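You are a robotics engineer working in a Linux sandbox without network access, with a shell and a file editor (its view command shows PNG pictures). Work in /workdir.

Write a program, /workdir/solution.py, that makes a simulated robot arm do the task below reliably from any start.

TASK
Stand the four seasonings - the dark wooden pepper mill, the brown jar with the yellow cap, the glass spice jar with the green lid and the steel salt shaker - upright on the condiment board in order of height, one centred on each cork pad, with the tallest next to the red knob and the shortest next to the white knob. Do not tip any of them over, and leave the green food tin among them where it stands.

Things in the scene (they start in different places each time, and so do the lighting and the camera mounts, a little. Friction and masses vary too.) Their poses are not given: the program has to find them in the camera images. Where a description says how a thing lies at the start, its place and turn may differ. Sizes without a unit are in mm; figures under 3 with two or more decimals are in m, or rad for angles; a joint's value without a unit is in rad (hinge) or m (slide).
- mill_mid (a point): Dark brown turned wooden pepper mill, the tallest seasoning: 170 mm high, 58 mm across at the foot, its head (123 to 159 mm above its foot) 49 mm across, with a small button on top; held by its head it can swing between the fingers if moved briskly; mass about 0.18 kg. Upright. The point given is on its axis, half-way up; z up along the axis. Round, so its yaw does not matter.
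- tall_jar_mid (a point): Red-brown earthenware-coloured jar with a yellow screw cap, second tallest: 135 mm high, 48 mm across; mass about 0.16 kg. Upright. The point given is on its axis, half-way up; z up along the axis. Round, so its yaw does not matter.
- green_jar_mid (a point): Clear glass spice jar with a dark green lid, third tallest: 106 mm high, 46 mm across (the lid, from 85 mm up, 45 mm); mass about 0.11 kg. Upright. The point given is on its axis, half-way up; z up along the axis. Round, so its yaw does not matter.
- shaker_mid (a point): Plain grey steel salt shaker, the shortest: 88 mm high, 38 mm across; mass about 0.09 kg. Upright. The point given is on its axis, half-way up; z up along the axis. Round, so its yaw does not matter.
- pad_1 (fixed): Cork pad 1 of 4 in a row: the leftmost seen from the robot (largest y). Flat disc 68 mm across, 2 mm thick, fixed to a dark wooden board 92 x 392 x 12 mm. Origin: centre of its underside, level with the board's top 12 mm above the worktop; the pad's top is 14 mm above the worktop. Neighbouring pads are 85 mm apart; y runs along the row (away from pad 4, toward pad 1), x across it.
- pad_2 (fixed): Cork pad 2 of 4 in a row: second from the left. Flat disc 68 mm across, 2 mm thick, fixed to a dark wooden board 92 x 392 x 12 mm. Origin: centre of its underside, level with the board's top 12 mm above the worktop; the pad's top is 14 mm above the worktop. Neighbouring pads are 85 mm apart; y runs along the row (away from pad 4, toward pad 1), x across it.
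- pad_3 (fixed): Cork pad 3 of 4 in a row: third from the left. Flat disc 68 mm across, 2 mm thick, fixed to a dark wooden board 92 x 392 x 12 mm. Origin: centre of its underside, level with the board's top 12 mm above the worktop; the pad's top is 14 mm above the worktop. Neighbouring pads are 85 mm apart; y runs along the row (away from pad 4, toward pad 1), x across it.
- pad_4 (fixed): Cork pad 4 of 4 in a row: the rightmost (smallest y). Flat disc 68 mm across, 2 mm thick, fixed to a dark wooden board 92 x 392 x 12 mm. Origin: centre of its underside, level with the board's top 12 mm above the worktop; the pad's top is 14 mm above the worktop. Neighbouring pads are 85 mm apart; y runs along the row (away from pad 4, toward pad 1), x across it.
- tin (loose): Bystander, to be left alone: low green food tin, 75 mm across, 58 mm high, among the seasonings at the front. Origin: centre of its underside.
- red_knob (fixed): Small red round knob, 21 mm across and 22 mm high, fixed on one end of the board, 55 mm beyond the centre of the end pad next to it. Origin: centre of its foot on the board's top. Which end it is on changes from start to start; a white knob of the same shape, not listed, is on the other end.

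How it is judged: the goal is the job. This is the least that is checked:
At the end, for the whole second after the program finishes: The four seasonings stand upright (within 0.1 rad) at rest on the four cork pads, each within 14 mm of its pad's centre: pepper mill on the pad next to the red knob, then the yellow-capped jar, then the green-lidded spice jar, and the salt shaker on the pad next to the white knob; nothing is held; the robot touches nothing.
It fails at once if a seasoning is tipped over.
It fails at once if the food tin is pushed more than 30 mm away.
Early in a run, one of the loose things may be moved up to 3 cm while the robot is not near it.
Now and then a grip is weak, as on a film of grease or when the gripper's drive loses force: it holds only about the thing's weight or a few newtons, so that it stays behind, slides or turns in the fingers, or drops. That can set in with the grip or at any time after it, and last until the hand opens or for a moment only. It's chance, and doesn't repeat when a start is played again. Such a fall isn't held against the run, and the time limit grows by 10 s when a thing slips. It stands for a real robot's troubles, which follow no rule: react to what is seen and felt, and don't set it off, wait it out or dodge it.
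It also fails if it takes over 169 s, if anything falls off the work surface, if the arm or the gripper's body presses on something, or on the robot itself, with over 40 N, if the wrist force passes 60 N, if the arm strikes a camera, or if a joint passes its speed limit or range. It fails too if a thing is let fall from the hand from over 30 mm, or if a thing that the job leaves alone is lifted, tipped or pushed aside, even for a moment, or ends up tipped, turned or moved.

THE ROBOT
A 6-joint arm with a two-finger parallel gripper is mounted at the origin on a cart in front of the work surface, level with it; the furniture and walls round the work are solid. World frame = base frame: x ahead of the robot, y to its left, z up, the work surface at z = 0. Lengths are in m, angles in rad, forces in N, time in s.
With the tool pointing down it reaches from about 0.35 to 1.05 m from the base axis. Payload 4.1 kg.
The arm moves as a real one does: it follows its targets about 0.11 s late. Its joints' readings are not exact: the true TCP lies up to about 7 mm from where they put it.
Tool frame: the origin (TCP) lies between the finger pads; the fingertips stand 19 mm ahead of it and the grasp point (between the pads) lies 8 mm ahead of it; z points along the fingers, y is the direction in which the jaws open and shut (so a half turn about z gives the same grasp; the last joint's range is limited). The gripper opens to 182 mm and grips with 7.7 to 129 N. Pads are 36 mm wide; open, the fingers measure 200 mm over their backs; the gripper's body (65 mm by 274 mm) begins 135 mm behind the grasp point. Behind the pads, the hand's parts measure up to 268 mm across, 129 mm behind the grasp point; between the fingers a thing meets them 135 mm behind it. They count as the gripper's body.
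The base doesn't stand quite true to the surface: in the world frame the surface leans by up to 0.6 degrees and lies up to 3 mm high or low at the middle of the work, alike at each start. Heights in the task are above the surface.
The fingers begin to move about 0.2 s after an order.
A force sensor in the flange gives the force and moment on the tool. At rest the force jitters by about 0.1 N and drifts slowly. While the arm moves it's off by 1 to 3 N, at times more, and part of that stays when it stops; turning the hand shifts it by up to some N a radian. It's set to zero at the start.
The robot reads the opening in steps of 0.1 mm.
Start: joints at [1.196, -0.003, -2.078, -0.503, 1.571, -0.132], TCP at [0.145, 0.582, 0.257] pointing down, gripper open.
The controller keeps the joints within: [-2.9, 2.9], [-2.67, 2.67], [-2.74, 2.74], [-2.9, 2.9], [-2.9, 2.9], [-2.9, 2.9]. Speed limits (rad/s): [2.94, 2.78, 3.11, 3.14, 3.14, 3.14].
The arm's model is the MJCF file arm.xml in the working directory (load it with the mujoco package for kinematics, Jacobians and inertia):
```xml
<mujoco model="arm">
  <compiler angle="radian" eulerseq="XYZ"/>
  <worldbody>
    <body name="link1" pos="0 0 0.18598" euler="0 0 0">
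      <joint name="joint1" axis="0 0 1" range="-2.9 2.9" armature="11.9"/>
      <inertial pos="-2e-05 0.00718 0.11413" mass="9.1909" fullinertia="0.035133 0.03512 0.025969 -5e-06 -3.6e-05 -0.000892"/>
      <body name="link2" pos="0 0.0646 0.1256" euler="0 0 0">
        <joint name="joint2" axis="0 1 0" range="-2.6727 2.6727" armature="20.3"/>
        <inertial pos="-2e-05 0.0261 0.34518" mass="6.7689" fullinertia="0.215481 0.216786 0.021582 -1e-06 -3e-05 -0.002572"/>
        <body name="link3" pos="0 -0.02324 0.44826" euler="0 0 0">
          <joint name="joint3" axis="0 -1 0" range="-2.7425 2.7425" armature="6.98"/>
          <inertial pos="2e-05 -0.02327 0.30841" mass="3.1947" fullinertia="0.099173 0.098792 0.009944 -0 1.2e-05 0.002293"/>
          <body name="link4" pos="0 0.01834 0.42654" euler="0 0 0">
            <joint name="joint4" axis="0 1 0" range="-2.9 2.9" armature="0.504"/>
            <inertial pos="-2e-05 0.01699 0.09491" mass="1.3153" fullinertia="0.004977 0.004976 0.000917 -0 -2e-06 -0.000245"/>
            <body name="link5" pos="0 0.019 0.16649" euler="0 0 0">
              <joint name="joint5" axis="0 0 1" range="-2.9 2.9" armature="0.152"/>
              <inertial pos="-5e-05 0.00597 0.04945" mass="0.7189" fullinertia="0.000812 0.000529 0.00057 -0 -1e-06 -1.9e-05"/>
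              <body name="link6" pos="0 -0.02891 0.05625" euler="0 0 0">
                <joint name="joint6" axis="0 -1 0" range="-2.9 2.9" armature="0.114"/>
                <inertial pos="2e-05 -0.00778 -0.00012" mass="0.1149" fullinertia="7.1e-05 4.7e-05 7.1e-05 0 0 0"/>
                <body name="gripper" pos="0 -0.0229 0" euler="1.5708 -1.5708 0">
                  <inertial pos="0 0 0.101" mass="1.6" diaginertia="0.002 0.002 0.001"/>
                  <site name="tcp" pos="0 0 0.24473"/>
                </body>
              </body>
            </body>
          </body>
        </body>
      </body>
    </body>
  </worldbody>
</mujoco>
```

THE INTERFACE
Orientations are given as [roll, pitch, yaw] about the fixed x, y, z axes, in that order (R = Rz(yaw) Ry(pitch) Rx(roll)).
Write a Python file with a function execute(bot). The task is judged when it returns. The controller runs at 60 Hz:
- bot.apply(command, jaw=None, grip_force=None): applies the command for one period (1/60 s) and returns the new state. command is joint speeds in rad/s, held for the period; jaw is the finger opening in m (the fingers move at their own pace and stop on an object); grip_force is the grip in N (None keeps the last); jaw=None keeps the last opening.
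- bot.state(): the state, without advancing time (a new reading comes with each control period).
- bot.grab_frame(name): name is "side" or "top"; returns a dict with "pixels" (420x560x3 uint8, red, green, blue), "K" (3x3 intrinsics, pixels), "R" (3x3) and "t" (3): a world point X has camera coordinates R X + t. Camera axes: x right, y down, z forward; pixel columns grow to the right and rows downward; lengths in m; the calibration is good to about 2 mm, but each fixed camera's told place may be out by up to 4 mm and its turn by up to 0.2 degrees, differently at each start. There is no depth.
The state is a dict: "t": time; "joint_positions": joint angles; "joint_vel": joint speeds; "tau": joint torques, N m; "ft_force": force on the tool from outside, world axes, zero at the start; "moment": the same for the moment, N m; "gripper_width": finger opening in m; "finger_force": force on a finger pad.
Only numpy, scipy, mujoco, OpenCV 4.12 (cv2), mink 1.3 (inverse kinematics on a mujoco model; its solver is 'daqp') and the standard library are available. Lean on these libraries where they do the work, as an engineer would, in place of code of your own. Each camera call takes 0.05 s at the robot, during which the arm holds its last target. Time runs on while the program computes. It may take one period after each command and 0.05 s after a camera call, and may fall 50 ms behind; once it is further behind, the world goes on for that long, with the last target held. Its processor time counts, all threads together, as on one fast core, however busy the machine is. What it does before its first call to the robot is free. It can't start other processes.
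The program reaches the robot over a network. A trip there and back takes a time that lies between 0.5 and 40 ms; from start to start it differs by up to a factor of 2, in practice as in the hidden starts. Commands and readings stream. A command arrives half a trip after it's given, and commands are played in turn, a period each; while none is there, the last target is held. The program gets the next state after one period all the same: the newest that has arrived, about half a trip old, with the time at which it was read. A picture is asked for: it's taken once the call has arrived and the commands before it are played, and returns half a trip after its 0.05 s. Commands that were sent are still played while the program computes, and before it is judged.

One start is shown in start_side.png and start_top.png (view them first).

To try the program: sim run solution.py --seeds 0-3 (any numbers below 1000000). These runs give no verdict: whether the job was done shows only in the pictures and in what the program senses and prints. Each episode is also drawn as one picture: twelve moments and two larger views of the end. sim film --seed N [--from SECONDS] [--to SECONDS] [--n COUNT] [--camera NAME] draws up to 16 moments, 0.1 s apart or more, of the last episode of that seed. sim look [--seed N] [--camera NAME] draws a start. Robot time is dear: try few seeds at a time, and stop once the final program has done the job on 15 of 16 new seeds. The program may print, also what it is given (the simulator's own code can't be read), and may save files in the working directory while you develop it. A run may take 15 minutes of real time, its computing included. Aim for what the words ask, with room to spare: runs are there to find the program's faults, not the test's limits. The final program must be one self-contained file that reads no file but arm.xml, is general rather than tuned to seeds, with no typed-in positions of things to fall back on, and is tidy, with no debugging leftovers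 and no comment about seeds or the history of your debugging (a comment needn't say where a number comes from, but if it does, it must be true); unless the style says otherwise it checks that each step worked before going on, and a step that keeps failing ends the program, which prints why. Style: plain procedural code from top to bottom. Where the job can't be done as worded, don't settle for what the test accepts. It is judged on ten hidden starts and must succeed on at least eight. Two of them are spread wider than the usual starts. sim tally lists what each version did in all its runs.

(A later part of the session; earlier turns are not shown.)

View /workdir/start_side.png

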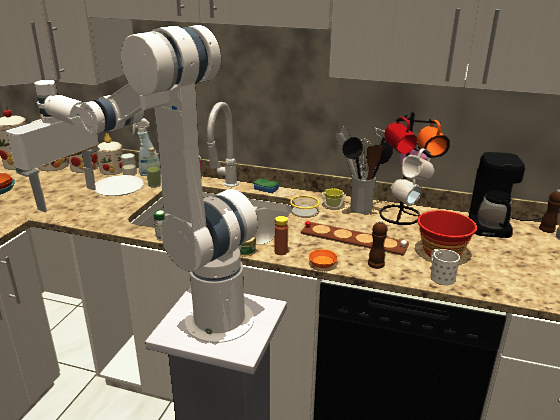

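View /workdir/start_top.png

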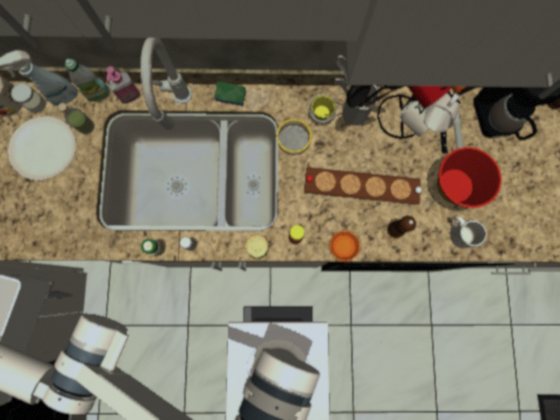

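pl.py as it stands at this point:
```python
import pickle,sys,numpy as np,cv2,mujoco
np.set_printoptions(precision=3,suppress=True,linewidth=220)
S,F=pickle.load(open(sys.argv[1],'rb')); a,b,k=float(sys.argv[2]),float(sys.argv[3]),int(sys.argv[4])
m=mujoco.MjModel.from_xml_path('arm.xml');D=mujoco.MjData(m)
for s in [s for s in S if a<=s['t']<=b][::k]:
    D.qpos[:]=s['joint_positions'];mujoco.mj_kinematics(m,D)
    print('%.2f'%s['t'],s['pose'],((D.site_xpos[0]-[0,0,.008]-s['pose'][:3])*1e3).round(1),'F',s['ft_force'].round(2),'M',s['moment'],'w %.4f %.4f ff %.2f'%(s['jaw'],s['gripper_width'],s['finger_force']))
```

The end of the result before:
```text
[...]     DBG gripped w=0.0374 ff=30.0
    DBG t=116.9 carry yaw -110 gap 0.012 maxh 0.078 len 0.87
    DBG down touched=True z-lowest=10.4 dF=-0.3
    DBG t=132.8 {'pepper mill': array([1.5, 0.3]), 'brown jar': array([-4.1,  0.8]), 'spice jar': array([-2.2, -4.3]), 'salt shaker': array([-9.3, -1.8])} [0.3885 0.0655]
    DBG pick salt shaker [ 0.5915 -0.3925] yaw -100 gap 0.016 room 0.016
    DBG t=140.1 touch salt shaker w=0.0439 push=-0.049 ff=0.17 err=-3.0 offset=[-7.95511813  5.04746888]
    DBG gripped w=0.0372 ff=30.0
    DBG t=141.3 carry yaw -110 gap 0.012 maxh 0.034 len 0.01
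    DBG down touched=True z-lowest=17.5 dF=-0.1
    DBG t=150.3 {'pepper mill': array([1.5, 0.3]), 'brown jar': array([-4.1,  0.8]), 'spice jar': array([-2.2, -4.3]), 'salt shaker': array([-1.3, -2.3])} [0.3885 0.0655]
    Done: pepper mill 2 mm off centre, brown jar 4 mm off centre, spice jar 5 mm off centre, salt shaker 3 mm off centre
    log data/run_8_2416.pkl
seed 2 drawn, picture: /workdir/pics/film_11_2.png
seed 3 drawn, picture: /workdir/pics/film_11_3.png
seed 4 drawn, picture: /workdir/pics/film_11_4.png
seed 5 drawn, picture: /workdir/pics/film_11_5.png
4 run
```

```bash
cd /workdir; python pl.py data/run_9_2414.pkl 38.7 40.6 3 | cut -c1-150; echo; python pl.py data/run_10_2419.pkl 57.6 59.3 3| cut -c1-150; echo;  python pl.py data/run_10_2419.pkl 125 129.5 8| cut -c1-150; sim tally
```

View /workdir/pics/film_11_5.png

```text
38.70 [ 0.413 -0.088  0.138 -2.618] [ 1.6 -0.6  1.8] F [-4.64  1.03  7.67] M [0.29  0.046 0.001] w 0.0000 0.0477 ff 30.00
38.75 [ 0.413 -0.088  0.138 -2.618] [ 1.6 -0.6  1.8] F [-4.42  1.05  7.58] M [ 0.305  0.036 -0.001] w 0.0000 0.0477 ff 30.00
38.80 [ 0.413 -0.088  0.138 -2.618] [ 1.6 -0.6  1.8] F [-4.48  1.29  7.66] M [ 0.29   0.033 -0.004] w 0.0000 0.0477 ff 30.00
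38.85 [ 0.413 -0.088  0.138 -2.618] [ 1.6 -0.6  1.8] F [-4.46  1.11  7.58] M [0.301 0.039 0.003] w 0.0000 0.0477 ff 30.00
38.90 [ 0.413 -0.088  0.138 -2.618] [ 1.6 -0.6  1.8] F [-4.53  1.22  7.66] M [ 0.298  0.04  -0.003] w 0.0000 0.0477 ff 30.00
38.95 [ 0.413 -0.088  0.138 -2.618] [ 1.6 -0.6  1.8] F [-4.42  1.04  7.56] M [0.311 0.03  0.002] w 0.0000 0.0477 ff 30.00
39.00 [ 0.413 -0.088  0.138 -2.618] [ 1.6 -0.6  1.7] F [-4.52  1.12  7.72] M [ 0.303  0.039 -0.   ] w 0.0000 0.0477 ff 30.00
39.05 [ 0.413 -0.088  0.138 -2.618] [ 1.6 -0.6  1.5] F [-4.31  1.05  7.63] M [0.297 0.034 0.007] w 0.0000 0.0477 ff 30.00
39.10 [ 0.413 -0.088  0.139 -2.618] [ 1.6 -0.6  0.8] F [-4.39  1.1   7.67] M [ 0.3    0.039 -0.009] w 0.0000 0.0477 ff 30.00
39.15 [ 0.413 -0.088  0.14  -2.618] [ 1.4 -0.5 -0.8] F [-4.61  1.36 17.13] M [0.429 0.002 0.009] w 0.0000 0.0477 ff 30.00
39.20 [ 0.413 -0.088  0.14  -2.618] [ 0.8 -0.3 -0.8] F [-1.99  0.87 12.79] M [ 0.513 -1.061  0.004] w 0.0000 0.0477 ff 30.00
39.25 [ 0.413 -0.088  0.14  -2.618] [ 0.2 -0.  -0.7] F [-1.35  0.49  6.78] M [ 0.413 -1.215 -0.079] w 0.0000 0.0477 ff 30.00
39.30 [ 0.413 -0.088  0.14  -2.618] [-0.2  0.2 -0.7] F [-2.01  0.02  4.14] M [ 0.335 -0.966 -0.058] w 0.0000 0.0477 ff 30.00
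39.35 [ 0.413 -0.088  0.14  -2.618] [-0.4  0.2 -0.6] F [-1.72 -0.12  4.42] M [ 0.323 -0.959 -0.055] w 0.0000 0.0477 ff 30.00
39.40 [ 0.413 -0.088  0.14  -2.618] [-0.4  0.2 -0.7] F [-1.75 -0.39  6.  ] M [ 0.275 -1.029 -0.059] w 0.0000 0.0477 ff 30.00
39.45 [ 0.413 -0.088  0.14  -2.618] [-0.4  0.2 -0.7] F [-1.55 -0.62  6.26] M [ 0.276 -1.023 -0.055] w 0.0000 0.0477 ff 30.00
39.50 [ 0.413 -0.088  0.14  -2.618] [-0.4  0.2 -0.7] F [-1.65 -0.57  6.24] M [ 0.272 -1.023 -0.048] w 0.0000 0.0477 ff 30.00
39.55 [ 0.413 -0.088  0.14  -2.618] [-0.4  0.2 -0.7] F [-1.49 -0.52  6.32] M [ 0.262 -1.023 -0.052] w 0.0000 0.0477 ff 30.00
39.60 [ 0.413 -0.088  0.14  -2.618] [-0.4  0.2 -0.7] F [-1.73 -0.46  6.56] M [ 0.267 -1.035 -0.053] w 0.0000 0.0477 ff 30.00
39.65 [ 0.413 -0.088  0.14  -2.618] [-0.4  0.2 -0.7] F [-1.61 -0.48  6.44] M [ 0.267 -1.027 -0.055] w 0.0000 0.0477 ff 30.00
39.70 [ 0.413 -0.088  0.14  -2.618] [-0.4  0.2 -0.7] F [-1.64 -0.49  6.33] M [ 0.268 -1.03  -0.051] w 0.0000 0.0477 ff 30.00
39.75 [ 0.413 -0.088  0.14  -2.618] [-0.4  0.2 -0.7] F [-1.31 -0.49  6.33] M [ 0.266 -1.018 -0.061] w 0.0000 0.0477 ff 30.00
39.80 [ 0.413 -0.088  0.14  -2.618] [-0.4  0.2 -0.7] F [-1.69 -0.63  6.25] M [ 0.265 -1.024 -0.057] w 0.0000 0.0477 ff 30.00
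39.85 [ 0.413 -0.088  0.14  -2.618] [-0.4  0.2 -0.7] F [-1.55 -0.58  6.3 ] M [ 0.268 -1.027 -0.054] w 0.0000 0.0477 ff 30.00
39.90 [ 0.413 -0.088  0.14  -2.618] [-0.4  0.2 -0.7] F [-1.76 -0.38  6.33] M [ 0.27  -1.027 -0.061] w 0.0000 0.0477 ff 30.00
39.95 [ 0.413 -0.088  0.14  -2.618] [-0.4  0.2 -0.7] F [-1.44 -0.48  6.3 ] M [ 0.268 -1.027 -0.062] w 0.0000 0.0477 ff 30.00
40.00 [ 0.413 -0.088  0.14  -2.618] [-0.4  0.2 -0.7] F [-1.56 -0.6   6.23] M [ 0.27  -1.021 -0.059] w 0.0000 0.0477 ff 30.00
40.05 [ 0.413 -0.088  0.14  -2.618] [-0.4  0.2 -0.7] F [-1.78 -0.57  6.35] M [ 0.265 -1.027 -0.049] w 0.0000 0.0477 ff 30.00
40.10 [ 0.413 -0.088  0.14  -2.618] [-0.4  0.2 -0.7] F [-1.73 -0.47  6.44] M [ 0.267 -1.022 -0.056] w 0.0000 0.0477 ff 30.00
40.15 [ 0.413 -0.088  0.14  -2.618] [-0.4  0.2 -0.7] F [-1.66 -0.65  6.31] M [ 0.261 -1.023 -0.05 ] w 0.0000 0.0477 ff 30.00
40.20 [ 0.413 -0.088  0.14  -2.618] [-0.4  0.2 -0.7] F [-1.8  -0.65  6.3 ] M [ 0.269 -1.019 -0.059] w 0.0000 0.0477 ff 30.00
40.25 [ 0.413 -0.088  0.14  -2.618] [-0.4  0.2 -0.7] F [-1.53 -0.64  6.31] M [ 0.269 -1.021 -0.059] w 0.0000 0.0477 ff 30.00
40.30 [ 0.413 -0.088  0.14  -2.618] [-0.4  0.2 -0.7] F [-1.61 -0.47  6.15] M [ 0.269 -1.019 -0.06 ] w 0.0000 0.0477 ff 30.00
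40.35 [ 0.413 -0.088  0.14  -2.618] [-0.4  0.2 -0.7] F [-1.69 -0.75  6.38] M [ 0.26  -1.021 -0.057] w 0.0000 0.0477 ff 30.00
40.40 [ 0.413 -0.088  0.14  -2.618] [-0.4  0.2 -0.7] F [-1.27 -0.65  6.28] M [ 0.277 -1.026 -0.057] w 0.0000 0.0477 ff 30.00
40.45 [ 0.413 -0.088  0.14  -2.618] [-0.4  0.2 -0.7] F [-1.52 -0.61  6.38] M [ 0.267 -1.02  -0.057] w 0.0000 0.0477 ff 30.00
40.50 [ 0.413 -0.088  0.14  -2.618] [-0.4  0.2 -0.7] F [-1.6  -0.53  6.26] M [ 0.27  -1.02  -0.053] w 0.0000 0.0477 ff 30.00
40.55 [ 0.413 -0.088  0.14  -2.618] [-0.4  0.2 -0.6] F [-1.62 -0.53  6.36] M [ 0.271 -1.025 -0.065] w 0.0000 0.0477 ff 30.00
40.60 [ 0.413 -0.088  0.14  -2.618] [-0.4  0.2 -0.4] F [-1.62 -0.46  6.23] M [ 0.267 -1.02  -0.068] w 0.0000 0.0477 ff 30.00

57.61 [ 0.398  0.176  0.09  -2.443] [ 0.7 -0.   0.9] F [ 4.12  5.79 -0.29] M [ 0.056 -0.046 -0.069] w 0.0000 0.0475 ff 30.00
57.66 [ 0.398  0.176  0.09  -2.443] [ 0.7 -0.   0.9] F [ 4.19  5.88 -0.23] M [ 0.064 -0.04  -0.069] w 0.0000 0.0475 ff 30.00
57.71 [ 0.398  0.176  0.09  -2.443] [ 0.7 -0.   0.9] F [ 4.18  5.92 -0.19] M [ 0.06  -0.042 -0.081] w 0.0000 0.0475 ff 30.00
57.76 [ 0.398  0.176  0.09  -2.443] [ 0.7 -0.   0.9] F [ 4.19  5.84 -0.27] M [ 0.059 -0.047 -0.061] w 0.0000 0.0475 ff 30.00
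57.81 [ 0.398  0.176  0.09  -2.443] [ 0.7 -0.   0.9] F [ 4.09  5.78 -0.33] M [ 0.057 -0.046 -0.077] w 0.0000 0.0475 ff 30.00
57.86 [ 0.398  0.176  0.09  -2.443] [ 0.7 -0.   0.5] F [ 4.45  5.82 -0.21] M [ 0.06  -0.038 -0.068] w 0.0000 0.0475 ff 30.00
57.91 [ 0.398  0.176  0.091 -2.443] [ 0.7 -0.  -0.5] F [ 4.24  5.78 -0.26] M [ 0.062 -0.047 -0.075] w 0.0000 0.0475 ff 30.00
57.96 [ 0.398  0.176  0.093 -2.443] [ 0.6 -0.  -2.2] F [5.92 6.07 5.03] M [ 0.24  -0.619 -0.097] w 0.0000 0.0475 ff 30.00
58.01 [ 0.398  0.176  0.094 -2.443] [ 0.1 -0.1 -3. ] F [ 8.62  7.17 10.57] M [ 0.574 -1.404 -0.131] w 0.0000 0.0475 ff 30.00
58.06 [ 0.398  0.176  0.094 -2.443] [-1.  -0.4 -3. ] F [5.26 6.82 2.45] M [ 0.353 -0.493 -0.103] w 0.0000 0.0475 ff 30.00
58.11 [ 0.398  0.176  0.094 -2.443] [-1.9 -0.6 -2.9] F [ 3.51  5.9  -2.03] M [ 0.192 -0.05  -0.086] w 0.0000 0.0475 ff 30.00
58.16 [ 0.398  0.176  0.094 -2.443] [-2.2 -0.7 -2.6] F [ 3.88  6.31 -1.99] M [ 0.214 -0.095 -0.084] w 0.0000 0.0475 ff 29.99
58.21 [ 0.398  0.176  0.094 -2.443] [-2.2 -0.7 -2.4] F [ 3.74  6.4  -1.55] M [ 0.222 -0.115 -0.087] w 0.0000 0.0475 ff 29.99
58.26 [ 0.398  0.176  0.094 -2.443] [-2.3 -0.7 -2.3] F [ 3.87  6.43 -1.76] M [ 0.212 -0.125 -0.087] w 0.0000 0.0475 ff 29.99
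58.31 [ 0.398  0.176  0.094 -2.443] [-2.3 -0.7 -2.2] F [ 3.88  6.16 -1.88] M [ 0.217 -0.114 -0.076] w 0.0000 0.0475 ff 29.99
58.36 [ 0.398  0.176  0.094 -2.443] [-2.2 -0.7 -2. ] F [ 3.38  5.99 -2.43] M [ 0.215 -0.027 -0.08 ] w 0.0000 0.0475 ff 30.00
58.41 [ 0.398  0.176  0.094 -2.443] [-1.6 -0.5 -1.5] F [ 3.91  6.04 -2.1 ] M [ 0.214 -0.116 -0.08 ] w 0.0000 0.0475 ff 30.00
58.46 [ 0.398  0.176  0.094 -2.443] [-0.8 -0.4 -0.8] F [ 3.96  6.49 -1.89] M [ 0.229 -0.125 -0.089] w 0.0000 0.0475 ff 29.99
58.51 [ 0.398  0.176  0.094 -2.443] [-0.2 -0.2 -0.3] F [ 4.16  6.19 -1.26] M [ 0.223 -0.139 -0.084] w 0.0000 0.0475 ff 30.00
58.56 [ 0.398  0.176  0.094 -2.443] [ 0.2 -0.1  0. ] F [ 4.22  6.69 -1.41] M [ 0.231 -0.129 -0.083] w 0.0000 0.0475 ff 30.00
58.61 [ 0.398  0.176  0.094 -2.443] [ 0.3 -0.1  0.2] F [ 4.18  6.56 -1.86] M [ 0.233 -0.129 -0.088] w 0.0000 0.0475 ff 29.99
58.66 [ 0.398  0.176  0.094 -2.443] [ 0.4 -0.1  0.3] F [ 4.01  6.71 -1.68] M [ 0.24  -0.118 -0.086] w 0.0000 0.0475 ff 30.00
58.71 [ 0.398  0.176  0.094 -2.443] [ 0.4 -0.1  0.3] F [ 4.07  7.07 -1.58] M [ 0.236 -0.108 -0.085] w 0.0000 0.0475 ff 30.00
58.76 [ 0.398  0.176  0.094 -2.443] [ 0.5 -0.1  0.4] F [ 3.96  6.97 -1.69] M [ 0.242 -0.114 -0.089] w 0.0000 0.0475 ff 30.00
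58.81 [ 0.398  0.176  0.094 -2.443] [ 0.5 -0.   0.4] F [ 3.97  7.17 -1.3 ] M [ 0.239 -0.117 -0.095] w 0.0000 0.0475 ff 30.00
58.86 [ 0.398  0.176  0.094 -2.443] [ 0.5 -0.   0.5] F [ 3.7   7.22 -1.24] M [ 0.235 -0.104 -0.09 ] w 0.0000 0.0475 ff 30.00
58.91 [ 0.398  0.176  0.094 -2.443] [ 0.6 -0.   0.5] F [ 3.97  6.97 -1.39] M [ 0.241 -0.107 -0.089] w 0.0000 0.0475 ff 30.00
58.96 [ 0.398  0.176  0.094 -2.443] [ 0.6 -0.   0.5] F [ 4.06  6.91 -1.44] M [ 0.242 -0.092 -0.089] w 0.0000 0.0475 ff 30.00
59.01 [ 0.398  0.176  0.094 -2.443] [ 0.6 -0.   0.5] F [ 3.88  6.9  -1.31] M [ 0.228 -0.099 -0.084] w 0.0000 0.0475 ff 30.00
59.06 [ 0.398  0.176  0.094 -2.443] [ 0.6 -0.   0.5] F [ 3.81  7.09 -1.55] M [ 0.239 -0.108 -0.081] w 0.0000 0.0475 ff 30.00
59.11 [ 0.398  0.176  0.094 -2.443] [ 0.6 -0.   0.5] F [ 3.94  7.16 -1.31] M [ 0.237 -0.106 -0.089] w 0.0000 0.0475 ff 30.00
59.16 [ 0.398  0.176  0.094 -2.443] [ 0.7 -0.   0.5] F [ 3.8   7.11 -1.45] M [ 0.244 -0.108 -0.078] w 0.0000 0.0475 ff 30.00
59.21 [ 0.398  0.176  0.094 -2.443] [ 0.7 -0.   0.5] F [ 3.74  7.01 -1.37] M [ 0.237 -0.097 -0.079] w 0.0000 0.0475 ff 30.00
59.26 [ 0.398  0.176  0.094 -2.443] [ 0.7 -0.   0.6] F [ 3.78  7.21 -1.27] M [ 0.236 -0.102 -0.086] w 0.0000 0.0475 ff 30.00

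125.01 [ 0.396  0.299  0.066 -1.92 ] [0.2 0.  0.4] F [1.37 6.24 0.38] M [ 0.203 -0.036 -0.066] w 0.0509 0.0548 ff 0.00
125.14 [ 0.396  0.299  0.066 -1.92 ] [ 0.3 -0.   0.5] F [1.34 6.4  0.17] M [ 0.208 -0.031 -0.064] w 0.0455 0.0543 ff 0.00
125.28 [ 0.396  0.299  0.066 -1.92 ] [ 0.3 -0.   0.5] F [1.5  6.44 0.53] M [ 0.255 -0.029 -0.067] w 0.0402 0.0498 ff 0.08
125.41 [ 0.396  0.299  0.066 -1.92 ] [ 0.3 -0.   0.5] F [1.32 6.28 0.46] M [ 0.178 -0.016 -0.068] w 0.0349 0.0453 ff 30.02
125.54 [ 0.396  0.299  0.066 -1.92 ] [ 0.3 -0.   0.5] F [1.45 6.24 0.44] M [ 0.182 -0.014 -0.072] w 0.0000 0.0453 ff 30.00
125.67 [ 0.396  0.299  0.066 -1.92 ] [ 0.3 -0.   0.5] F [1.53 6.67 0.3 ] M [ 0.222 -0.039 -0.073] w 0.0000 0.0442 ff 4.38
125.81 [ 0.396  0.299  0.066 -1.92 ] [ 0.3 -0.   0.5] F [1.44 6.6  0.2 ] M [ 0.22  -0.036 -0.061] w 0.0000 0.0442 ff 4.29
125.94 [ 0.396  0.299  0.066 -1.92 ] [ 0.3 -0.   0.5] F [1.5  6.44 0.28] M [ 0.23  -0.039 -0.059] w 0.0000 0.0442 ff 4.29
126.08 [ 0.396  0.299  0.066 -1.92 ] [ 0.3 -0.   0.5] F [1.42 6.58 0.15] M [ 0.233 -0.032 -0.057] w 0.0000 0.0442 ff 4.29
126.21 [ 0.396  0.299  0.066 -1.92 ] [ 0.3 -0.   0.5] F [1.63 6.43 0.27] M [ 0.227 -0.034 -0.065] w 0.0000 0.0442 ff 4.29
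126.34 [ 0.396  0.299  0.066 -1.92 ] [ 0.3 -0.   0.5] F [1.55 6.4  0.12] M [ 0.229 -0.046 -0.054] w 0.0000 0.0442 ff 4.29
126.47 [ 0.396  0.299  0.066 -1.92 ] [ 0.3 -0.   0.5] F [1.41 6.53 0.26] M [ 0.226 -0.036 -0.072] w 0.0000 0.0442 ff 4.29
126.61 [ 0.396  0.299  0.066 -1.92 ] [ 0.3 -0.   0.5] F [1.48 6.45 0.33] M [ 0.224 -0.029 -0.056] w 0.0000 0.0442 ff 4.29
126.74 [ 0.396  0.299  0.066 -1.92 ] [ 0.3 -0.   0.5] F [1.43 6.59 0.28] M [ 0.227 -0.032 -0.058] w 0.0000 0.0442 ff 4.29
126.88 [ 0.396  0.299  0.066 -1.92 ] [ 0.3 -0.   0.5] F [1.54 6.51 0.1 ] M [ 0.225 -0.037 -0.064] w 0.0000 0.0442 ff 4.29
127.01 [ 0.396  0.299  0.066 -1.92 ] [ 0.3 -0.   0.5] F [1.55 6.4  0.17] M [ 0.224 -0.034 -0.061] w 0.0000 0.0442 ff 4.29
127.14 [ 0.396  0.299  0.066 -1.92 ] [ 0.3 -0.   0.5] F [1.55 6.29 0.25] M [ 0.219 -0.039 -0.067] w 0.0000 0.0442 ff 4.29
127.28 [ 0.396  0.299  0.066 -1.92 ] [ 0.3 -0.   0.6] F [1.36 6.44 0.01] M [ 0.225 -0.043 -0.063] w 0.0000 0.0442 ff 4.29
127.41 [ 0.396  0.299  0.065 -1.92 ] [0.6 0.1 2.1] F [1.99 6.09 0.36] M [ 0.154 -0.004 -0.065] w 0.0000 0.0442 ff 4.29
127.54 [ 0.396  0.299  0.063 -1.92 ] [1.6 0.7 4. ] F [1.51 6.21 0.59] M [ 0.089  0.029 -0.064] w 0.0000 0.0442 ff 4.29
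127.67 [ 0.396  0.299  0.061 -1.92 ] [1.7 0.7 3.4] F [2.18 6.24 0.88] M [ 0.144  0.003 -0.058] w 0.0000 0.0442 ff 4.29
127.81 [ 0.396  0.299  0.059 -1.92 ] [2.  0.9 3. ] F [1.95 5.92 0.6 ] M [ 0.066  0.019 -0.056] w 0.0000 0.0442 ff 4.29
127.94 [ 0.396  0.299  0.057 -1.92 ] [2.5 1.1 3.3] F [1.35 5.92 0.78] M [ 0.076  0.026 -0.062] w 0.0000 0.0442 ff 4.29
128.07 [ 0.396  0.299  0.055 -1.92 ] [2.2 1.  3.1] F [2.31 6.36 0.45] M [ 0.258 -0.084 -0.064] w 0.0000 0.0442 ff 4.29
128.21 [ 0.396  0.299  0.053 -1.92 ] [1.1 0.4 2.3] F [2.34 6.14 0.99] M [ 0.266 -0.065 -0.069] w 0.0000 0.0442 ff 4.29
128.34 [ 0.396  0.299  0.052 -1.92 ] [0.8 0.2 1.1] F [2.33 6.1  1.08] M [ 0.267 -0.089 -0.053] w 0.0000 0.0442 ff 4.29
128.47 [ 0.396  0.299  0.052 -1.92 ] [0.6 0.2 0.4] F [2.24 5.98 1.15] M [ 0.254 -0.051 -0.054] w 0.0000 0.0442 ff 4.29
128.61 [ 0.396  0.299  0.052 -1.92 ] [0.6 0.1 0.4] F [2.32 6.13 0.69] M [ 0.248 -0.08  -0.059] w 0.0000 0.0442 ff 4.29
128.74 [ 0.396  0.299  0.052 -1.92 ] [0.6 0.1 0.4] F [2.31 6.11 0.7 ] M [ 0.245 -0.086 -0.059] w 0.0700 0.0442 ff 4.29
128.88 [ 0.396  0.299  0.052 -1.92 ] [0.6 0.1 0.4] F [2.53 5.93 0.75] M [ 0.243 -0.093 -0.065] w 0.0700 0.0442 ff 4.29
129.01 [ 0.396  0.299  0.052 -1.92 ] [0.6 0.1 0.4] F [2.2  5.79 0.93] M [ 0.194 -0.034 -0.062] w 0.0700 0.0649 ff 0.00
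129.14 [ 0.396  0.299  0.052 -1.92 ] [0.6 0.1 0.4] F [2.17 5.96 0.84] M [ 0.197 -0.039 -0.056] w 0.0700 0.0696 ff 0.00
129.28 [ 0.396  0.299  0.052 -1.92 ] [0.6 0.1 0.4] F [2.1  5.91 0.85] M [ 0.201 -0.044 -0.059] w 0.0700 0.0700 ff 0.00
129.41 [ 0.396  0.299  0.052 -1.92 ] [0.6 0.1 0.3] F [2.1  5.97 0.78] M [ 0.192 -0.039 -0.061] w 0.0700 0.0700 ff 0.00
version 1, cap.py: 4 runs, on seeds 0-3; peak wrist force 0 N, highest fall 0 mm, largest shift of a thing to be left alone 0 mm
version 2, dev.py: 1 runs, on seeds 3; peak wrist force 46 N, highest fall 0 mm, largest shift of a thing to be left alone 0 mm
version 3, dev.py: 2 runs, on seeds 2-3; peak wrist force 18 N, highest fall 0 mm, largest shift of a thing to be left alone 0 mm
version 4, dev.py: 4 runs, on seeds 2-5; peak wrist force 30 N, highest fall 1 mm, largest shift of a thing to be left alone 0 mm
The program as it stands hasn't run.
```

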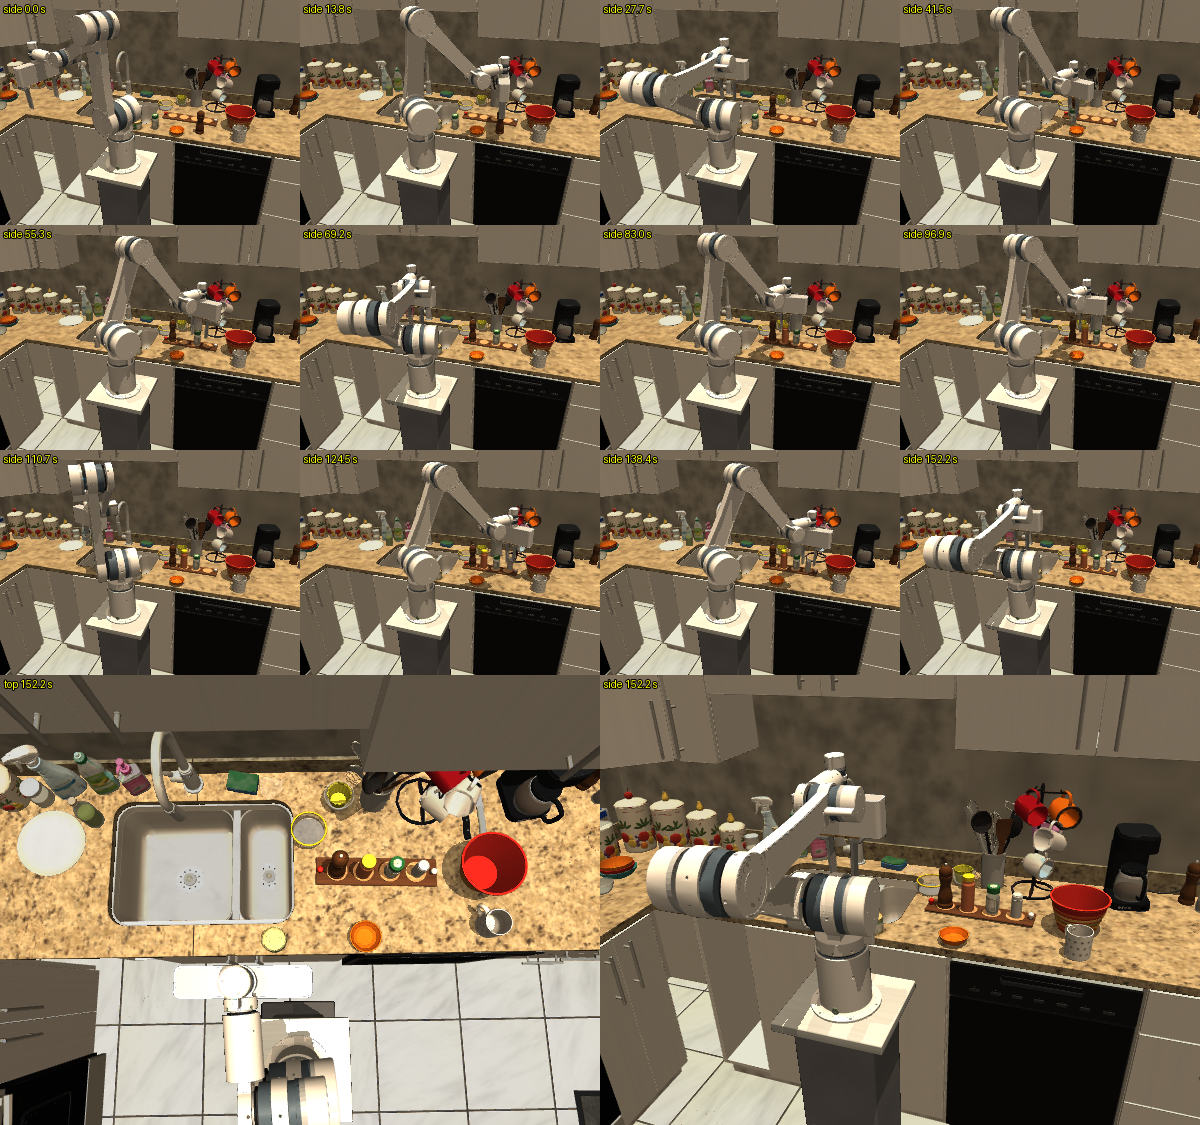

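```bash
cd /workdir; cat > st.py <<'E'
import pickle,sys,numpy as np
np.set_printoptions(precision=2,suppress=True,linewidth=220)
for fn in sys.argv[1:]:
    S,F=pickle.load(open(fn,'rb')); t=np.array([s['t'] for s in S]); Fo=np.array([s['ft_force'] for s in S]); M=np.array([s['moment'] for s in S]); P=np.array([s['pose'] for s in S]); J=np.array([s['jaw'] for s in S]);W=np.array([s['gripper_width'] for s in S])
    n=np.linalg.norm(Fo,axis=1); print(fn,'peak',n.max().round(1),t[n.argmax()].round(1))
    g=np.flatnonzero(np.diff(np.r_[0,J==0,0].astype(int))).reshape(-1,2)
    v=np.r_[0,np.linalg.norm(np.diff(P[:,:2],axis=0),axis=1)*60]
    for a,b in g:
        mv=np.flatnonzero(v[a:b]>.005)+a
        if len(mv)<40: print('  short %.1f peak %.1f'%(t[a],n[a:b].max()));continue
        d=[np.linalg.norm(M[i-2:i+1,:2].mean(0)-np.median(M[max(i-45,mv[0]-5):i-2,:2],0)) for i in mv]
        print('  t %.1f w %.4f dw %.4f maxdM %.3f at %.1f peak grip %.1f down %.1f weight %.2f'%(t[a],W[a+20],np.ptp(W[a+20:mv[-1]]),max(d),t[mv[np.argmax(d)]]-t[mv[0]],n[a-30:mv[0]].max(),n[mv[-1]:b].max(),Fo[a-90:a-70,2].mean()-Fo[mv[0]-3:mv[0]+5,2].mean()))
E
python st.py data/run_7_* data/run_8_* data/run_9_* data/run_10_*
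```

```text
data/run_7_2415.pkl peak 15.9 90.9
  t 16.7 w 0.0474 dw 0.0000 maxdM 0.159 at 0.3 peak grip 5.4 down 10.7 weight 2.35
  t 38.6 w 0.0474 dw 0.0001 maxdM 0.109 at 2.4 peak grip 4.0 down 3.6 weight 1.52
  t 57.8 w 0.0374 dw 0.0000 maxdM 0.142 at 2.9 peak grip 4.9 down 15.5 weight 1.09
  t 81.8 w 0.0453 dw 0.0000 maxdM 0.192 at 0.3 peak grip 4.6 down 15.9 weight 2.07
data/run_8_2416.pkl peak 17.1 127.3
  t 17.8 w 0.0475 dw 0.0000 maxdM 0.355 at 1.8 peak grip 7.2 down 12.5 weight 1.96
  t 39.0 w 0.0440 dw 0.0000 maxdM 0.136 at 2.6 peak grip 6.3 down 16.3 weight 1.05
  short 59.1 peak 17.0
  t 76.9 w 0.0475 dw 0.0000 maxdM 0.220 at 0.3 peak grip 6.9 down 13.5 weight 1.88
  short 98.2 peak 13.7
  t 116.5 w 0.0374 dw 0.0000 maxdM 0.172 at 0.3 peak grip 6.1 down 17.1 weight 1.84
  short 140.9 peak 14.8
data/run_9_2414.pkl peak 29.0 41.0
  t 18.5 w 0.0372 dw 0.0000 maxdM 0.121 at 1.3 peak grip 5.6 down 15.9 weight 1.62
  short 38.5 peak 29.0
  t 55.0 w 0.0477 dw 0.0000 maxdM 0.158 at 1.9 peak grip 6.5 down 10.6 weight 3.07
  t 74.5 w 0.0475 dw 0.0000 maxdM 0.226 at 5.4 peak grip 4.4 down 16.7 weight 2.43
  short 97.1 peak 16.9
  t 115.7 w 0.0440 dw 0.0000 maxdM 0.213 at 0.3 peak grip 4.5 down 19.4 weight 1.45
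  t 139.9 w 0.0452 dw 0.0000 maxdM 0.053 at 0.2 peak grip 8.6 down 17.6 weight 1.79
data/run_10_2419.pkl peak 30.6 60.0
  t 17.4 w 0.0470 dw 0.0000 maxdM 0.192 at 0.3 peak grip 6.1 down 14.1 weight 3.13
  t 38.7 w 0.0374 dw 0.0000 maxdM 0.108 at 1.8 peak grip 7.7 down 19.9 weight 0.90
  short 57.3 peak 30.6
  t 72.6 w 0.0475 dw 0.0000 maxdM 0.155 at 1.7 peak grip 10.3 down 15.6 weight 1.58
  short 93.0 peak 16.3
  short 125.5 peak 7.4
  t 142.1 w 0.0440 dw 0.0000 maxdM 0.205 at 0.3 peak grip 7.1 down 19.8 weight 1.51
  short 162.9 peak 18.6
```

```bash
cd /workdir; python pl.py data/run_8_2416.pkl 19.6 21.6 4 | cut -c1-150; python pl.py data/run_9_2414.pkl 80.4 81.9 4 | cut -c1-150
```

```text
19.60 [ 0.484 -0.313  0.158 -1.92 ] [ -5.6 -13.4   1.9] F [ 4.49 -2.42 -2.46] M [-0.137 -0.239 -0.138] w 0.0000 0.0475 ff 30.00
19.67 [ 0.488 -0.305  0.158 -1.92 ] [ -4.6 -13.9   1.9] F [ 4.42 -1.97 -2.51] M [-0.164 -0.27  -0.143] w 0.0000 0.0475 ff 30.00
19.73 [ 0.492 -0.297  0.158 -1.92 ] [ -3.7 -14.5   1.9] F [ 4.64 -2.54 -1.15] M [-0.111 -0.273 -0.147] w 0.0000 0.0475 ff 30.00
19.80 [ 0.496 -0.288  0.158 -1.92 ] [ -3.  -15.    1.9] F [ 4.96 -2.28 -1.77] M [-0.141 -0.224 -0.136] w 0.0000 0.0475 ff 30.00
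19.87 [ 0.5   -0.28   0.158 -1.92 ] [ -2.8 -15.1   1.8] F [ 4.29 -2.92 -1.07] M [-0.187 -0.267 -0.127] w 0.0000 0.0475 ff 30.00
19.93 [ 0.504 -0.272  0.158 -1.92 ] [ -3.5 -14.6   1.3] F [ 5.32 -3.61 -1.71] M [-0.146 -0.27  -0.136] w 0.0000 0.0475 ff 30.00
20.00 [ 0.508 -0.263  0.158 -1.92 ] [ -4.3 -13.9   0.9] F [ 4.56 -3.22 -1.66] M [-0.132 -0.252 -0.157] w 0.0000 0.0475 ff 30.00
20.07 [ 0.512 -0.255  0.158 -1.92 ] [ -4.6 -13.5   0.7] F [ 3.41 -3.   -1.86] M [-0.108 -0.22  -0.119] w 0.0000 0.0475 ff 30.00
20.13 [ 0.515 -0.246  0.158 -1.92 ] [ -4.1 -13.5   0.7] F [ 4.82 -3.18 -1.59] M [-0.103 -0.29  -0.167] w 0.0000 0.0475 ff 30.00
20.20 [ 0.517 -0.238  0.158 -1.92 ] [ -3.  -13.7   0.6] F [ 4.49 -3.41 -2.03] M [-0.181 -0.302 -0.136] w 0.0000 0.0475 ff 30.00
20.27 [ 0.519 -0.229  0.158 -1.92 ] [ -1.8 -13.8   0.3] F [ 4.86 -3.43 -1.54] M [-0.149 -0.306 -0.143] w 0.0000 0.0475 ff 30.00
20.33 [ 0.519 -0.22   0.159 -1.92 ] [ -0.7 -13.6  -0.7] F [ 5.23 -3.35 -2.55] M [-0.16  -0.293 -0.149] w 0.0000 0.0475 ff 30.00
20.40 [ 0.519 -0.211  0.161 -1.92 ] [  0.1 -13.3  -1.9] F [ 5.11 -2.77 -2.38] M [-0.123 -0.258 -0.139] w 0.0000 0.0475 ff 30.00
20.47 [ 0.52  -0.204  0.164 -1.92 ] [ -0.1 -12.5  -3.4] F [ 4.59 -2.16 -1.81] M [-0.118 -0.272 -0.155] w 0.0000 0.0475 ff 30.00
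20.53 [ 0.522 -0.196  0.167 -1.92 ] [ -1.6 -11.3  -4.2] F [ 4.09 -3.3  -2.21] M [-0.135 -0.214 -0.145] w 0.0000 0.0475 ff 30.00
20.60 [ 0.525 -0.19   0.169 -1.92 ] [ -3.9 -10.1  -3.6] F [ 4.3  -2.78 -1.41] M [-0.149 -0.205 -0.13 ] w 0.0000 0.0475 ff 30.00
20.67 [ 0.53  -0.185  0.171 -1.92 ] [-7.7 -8.3 -3.1] F [ 4.15 -3.64 -0.72] M [-0.16  -0.299 -0.149] w 0.0000 0.0475 ff 30.00
20.73 [ 0.537 -0.18   0.172 -1.92 ] [-13.   -5.9  -4. ] F [ 2.85 -3.07 -5.12] M [-0.062 -0.049 -0.149] w 0.0000 0.0475 ff 30.00
20.80 [ 0.545 -0.175  0.172 -1.92 ] [-15.4  -5.   -1.8] F [ 1.38 -2.61 -2.53] M [-0.03   0.054 -0.12 ] w 0.0000 0.0475 ff 30.00
20.87 [ 0.553 -0.171  0.172 -1.92 ] [-14.7  -5.4   1.1] F [ 4.49 -2.38 -0.56] M [-0.114 -0.218 -0.141] w 0.0000 0.0475 ff 30.00
20.93 [ 0.561 -0.167  0.172 -1.92 ] [-13.4  -6.    2.3] F [ 4.96 -3.1  -0.61] M [-0.166 -0.298 -0.135] w 0.0000 0.0475 ff 30.00
21.00 [ 0.57  -0.163  0.172 -1.92 ] [-12.7  -6.4   1.8] F [ 4.83 -3.21 -1.45] M [-0.144 -0.252 -0.143] w 0.0000 0.0475 ff 30.00
21.07 [ 0.578 -0.158  0.172 -1.92 ] [-12.4  -6.6   0.8] F [ 4.59 -2.48 -0.88] M [-0.132 -0.272 -0.149] w 0.0000 0.0475 ff 30.00
21.13 [ 0.586 -0.153  0.172 -1.92 ] [-12.1  -7.1   0.1] F [ 5.19 -3.33 -1.52] M [-0.148 -0.278 -0.138] w 0.0000 0.0475 ff 30.00
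21.20 [ 0.593 -0.148  0.172 -1.92 ] [-11.4  -7.8  -0.1] F [ 5.05 -3.42 -0.41] M [-0.149 -0.253 -0.144] w 0.0000 0.0475 ff 30.00
21.27 [ 0.599 -0.143  0.172 -1.92 ] [-10.   -8.1   0. ] F [ 5.05 -2.19 -0.98] M [-0.134 -0.284 -0.147] w 0.0000 0.0475 ff 30.00
21.33 [ 0.604 -0.138  0.172 -1.92 ] [-8.  -7.6  0.2] F [ 5.89 -1.94 -0.73] M [-0.135 -0.304 -0.13 ] w 0.0000 0.0475 ff 30.00
21.40 [ 0.608 -0.135  0.172 -1.92 ] [-5.5 -6.   0.4] F [ 5.73 -1.81 -1.4 ] M [-0.091 -0.324 -0.144] w 0.0000 0.0475 ff 30.00
21.47 [ 0.61  -0.133  0.172 -1.92 ] [-3.1 -3.8  0.5] F [ 5.39 -2.62 -1.69] M [-0.06  -0.345 -0.157] w 0.0000 0.0475 ff 30.00
21.53 [ 0.611 -0.132  0.172 -1.92 ] [-1.2 -1.7  0.5] F [ 4.67 -2.4  -2.23] M [-0.09  -0.323 -0.14 ] w 0.0000 0.0475 ff 30.00
21.60 [ 0.611 -0.132  0.172 -1.92 ] [-0.  -0.3  0.6] F [ 4.43 -2.7  -1.16] M [-0.087 -0.296 -0.138] w 0.0000 0.0475 ff 30.00
80.41 [ 0.491 -0.241  0.12  -1.047] [-3.6 11.  -4.1] F [-1.5  -0.85 -2.31] M [ 0.031  0.05  -0.018] w 0.0000 0.0475 ff 29.98
80.47 [ 0.495 -0.248  0.122 -1.047] [-4.3 10.8 -3.3] F [-0.85 -2.12 -2.09] M [ 0.044  0.035 -0.03 ] w 0.0000 0.0475 ff 29.98
80.54 [ 0.499 -0.256  0.123 -1.047] [-5.  10.7 -1.5] F [-1.07 -1.07 -1.48] M [ 0.044  0.029 -0.027] w 0.0000 0.0475 ff 29.98
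80.61 [ 0.504 -0.263  0.124 -1.047] [-6.  10.5  0.4] F [-1.91  0.09 -1.64] M [ 0.039  0.039 -0.018] w 0.0000 0.0475 ff 29.98
80.67 [ 0.509 -0.271  0.124 -1.047] [-7.2 10.2  1.5] F [-1.33 -1.38 -1.76] M [ 0.044  0.04  -0.03 ] w 0.0000 0.0475 ff 29.98
80.74 [ 0.516 -0.277  0.124 -1.047] [-8.3  9.8  1.5] F [-2.9  -1.39 -2.5 ] M [ 0.031  0.044 -0.022] w 0.0000 0.0475 ff 29.98
80.81 [ 0.522 -0.284  0.124 -1.047] [-9.4  9.3  1. ] F [-2.27 -1.35 -1.47] M [ 0.015  0.032 -0.021] w 0.0000 0.0475 ff 29.98
80.88 [ 0.529 -0.289  0.124 -1.047] [-10.3   8.1   0.5] F [-1.12 -1.26 -1.44] M [ 0.019  0.033 -0.029] w 0.0000 0.0475 ff 29.98
80.94 [ 0.537 -0.293  0.124 -1.047] [-10.9   5.8   0.3] F [-1.89 -2.16 -2.63] M [-0.015  0.025 -0.033] w 0.0000 0.0475 ff 29.98
81.01 [ 0.544 -0.294  0.124 -1.047] [-11.5   1.9   0.3] F [-1.51 -1.36 -2.73] M [ 0.016 -0.023 -0.024] w 0.0000 0.0475 ff 29.98
81.08 [ 0.552 -0.293  0.124 -1.047] [-12.3  -3.9   0.2] F [-1.84 -1.45 -1.41] M [ 0.004 -0.078 -0.027] w 0.0000 0.0475 ff 29.98
81.14 [ 0.558 -0.29   0.124 -1.047] [-12.4  -9.4   0.3] F [-1.37 -3.98 -1.34] M [-0.226  0.046 -0.034] w 0.0000 0.0475 ff 29.98
81.21 [ 0.563 -0.287  0.124 -1.047] [-10.5 -11.2   0.3] F [-1.1  -2.35 -0.91] M [-0.102 -0.03  -0.017] w 0.0000 0.0475 ff 29.98
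81.28 [ 0.566 -0.285  0.124 -1.047] [-7.5 -9.6  0.4] F [-0.8  -1.69 -1.89] M [ 0.023 -0.075 -0.028] w 0.0000 0.0475 ff 29.98
81.34 [ 0.567 -0.283  0.124 -1.047] [-4.3 -6.4  0.5] F [-1.29 -0.11 -1.51] M [ 0.09  -0.101 -0.027] w 0.0000 0.0475 ff 29.98
81.41 [ 0.568 -0.283  0.124 -1.047] [-1.9 -3.3  0.6] F [-0.63 -0.56 -1.73] M [ 0.13  -0.087 -0.015] w 0.0000 0.0475 ff 29.98
81.47 [ 0.568 -0.283  0.124 -1.047] [-0.4 -1.3  0.7] F [-1.23 -0.23 -2.  ] M [ 0.115 -0.054 -0.03 ] w 0.0000 0.0475 ff 29.98
81.54 [ 0.568 -0.283  0.124 -1.047] [ 0.2 -0.5  0.8] F [-0.54 -1.09 -2.43] M [ 0.09  -0.027 -0.018] w 0.0000 0.0475 ff 29.98
81.61 [ 0.568 -0.283  0.124 -1.047] [ 0.3 -0.3  0.8] F [-0.79 -1.24 -2.62] M [ 0.073 -0.002 -0.018] w 0.0000 0.0475 ff 29.98
81.67 [ 0.568 -0.283  0.124 -1.047] [ 0.3 -0.3  0.8] F [-0.97 -1.28 -2.54] M [ 0.064 -0.004 -0.025] w 0.0000 0.0475 ff 29.98
81.74 [ 0.568 -0.283  0.124 -1.047] [ 0.3 -0.3  0.8] F [-0.91 -1.51 -2.32] M [ 0.047  0.007 -0.019] w 0.0000 0.0475 ff 29.98
81.81 [ 0.568 -0.283  0.124 -1.047] [ 0.3 -0.3  0.8] F [-0.81 -1.45 -2.41] M [ 0.062  0.003 -0.023] w 0.0000 0.0475 ff 29.98
81.88 [ 0.568 -0.283  0.124 -1.047] [ 0.3 -0.3  0.8] F [-0.96 -1.46 -2.46] M [ 0.052 -0.    -0.021] w 0.0000 0.0475 ff 29.98
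```

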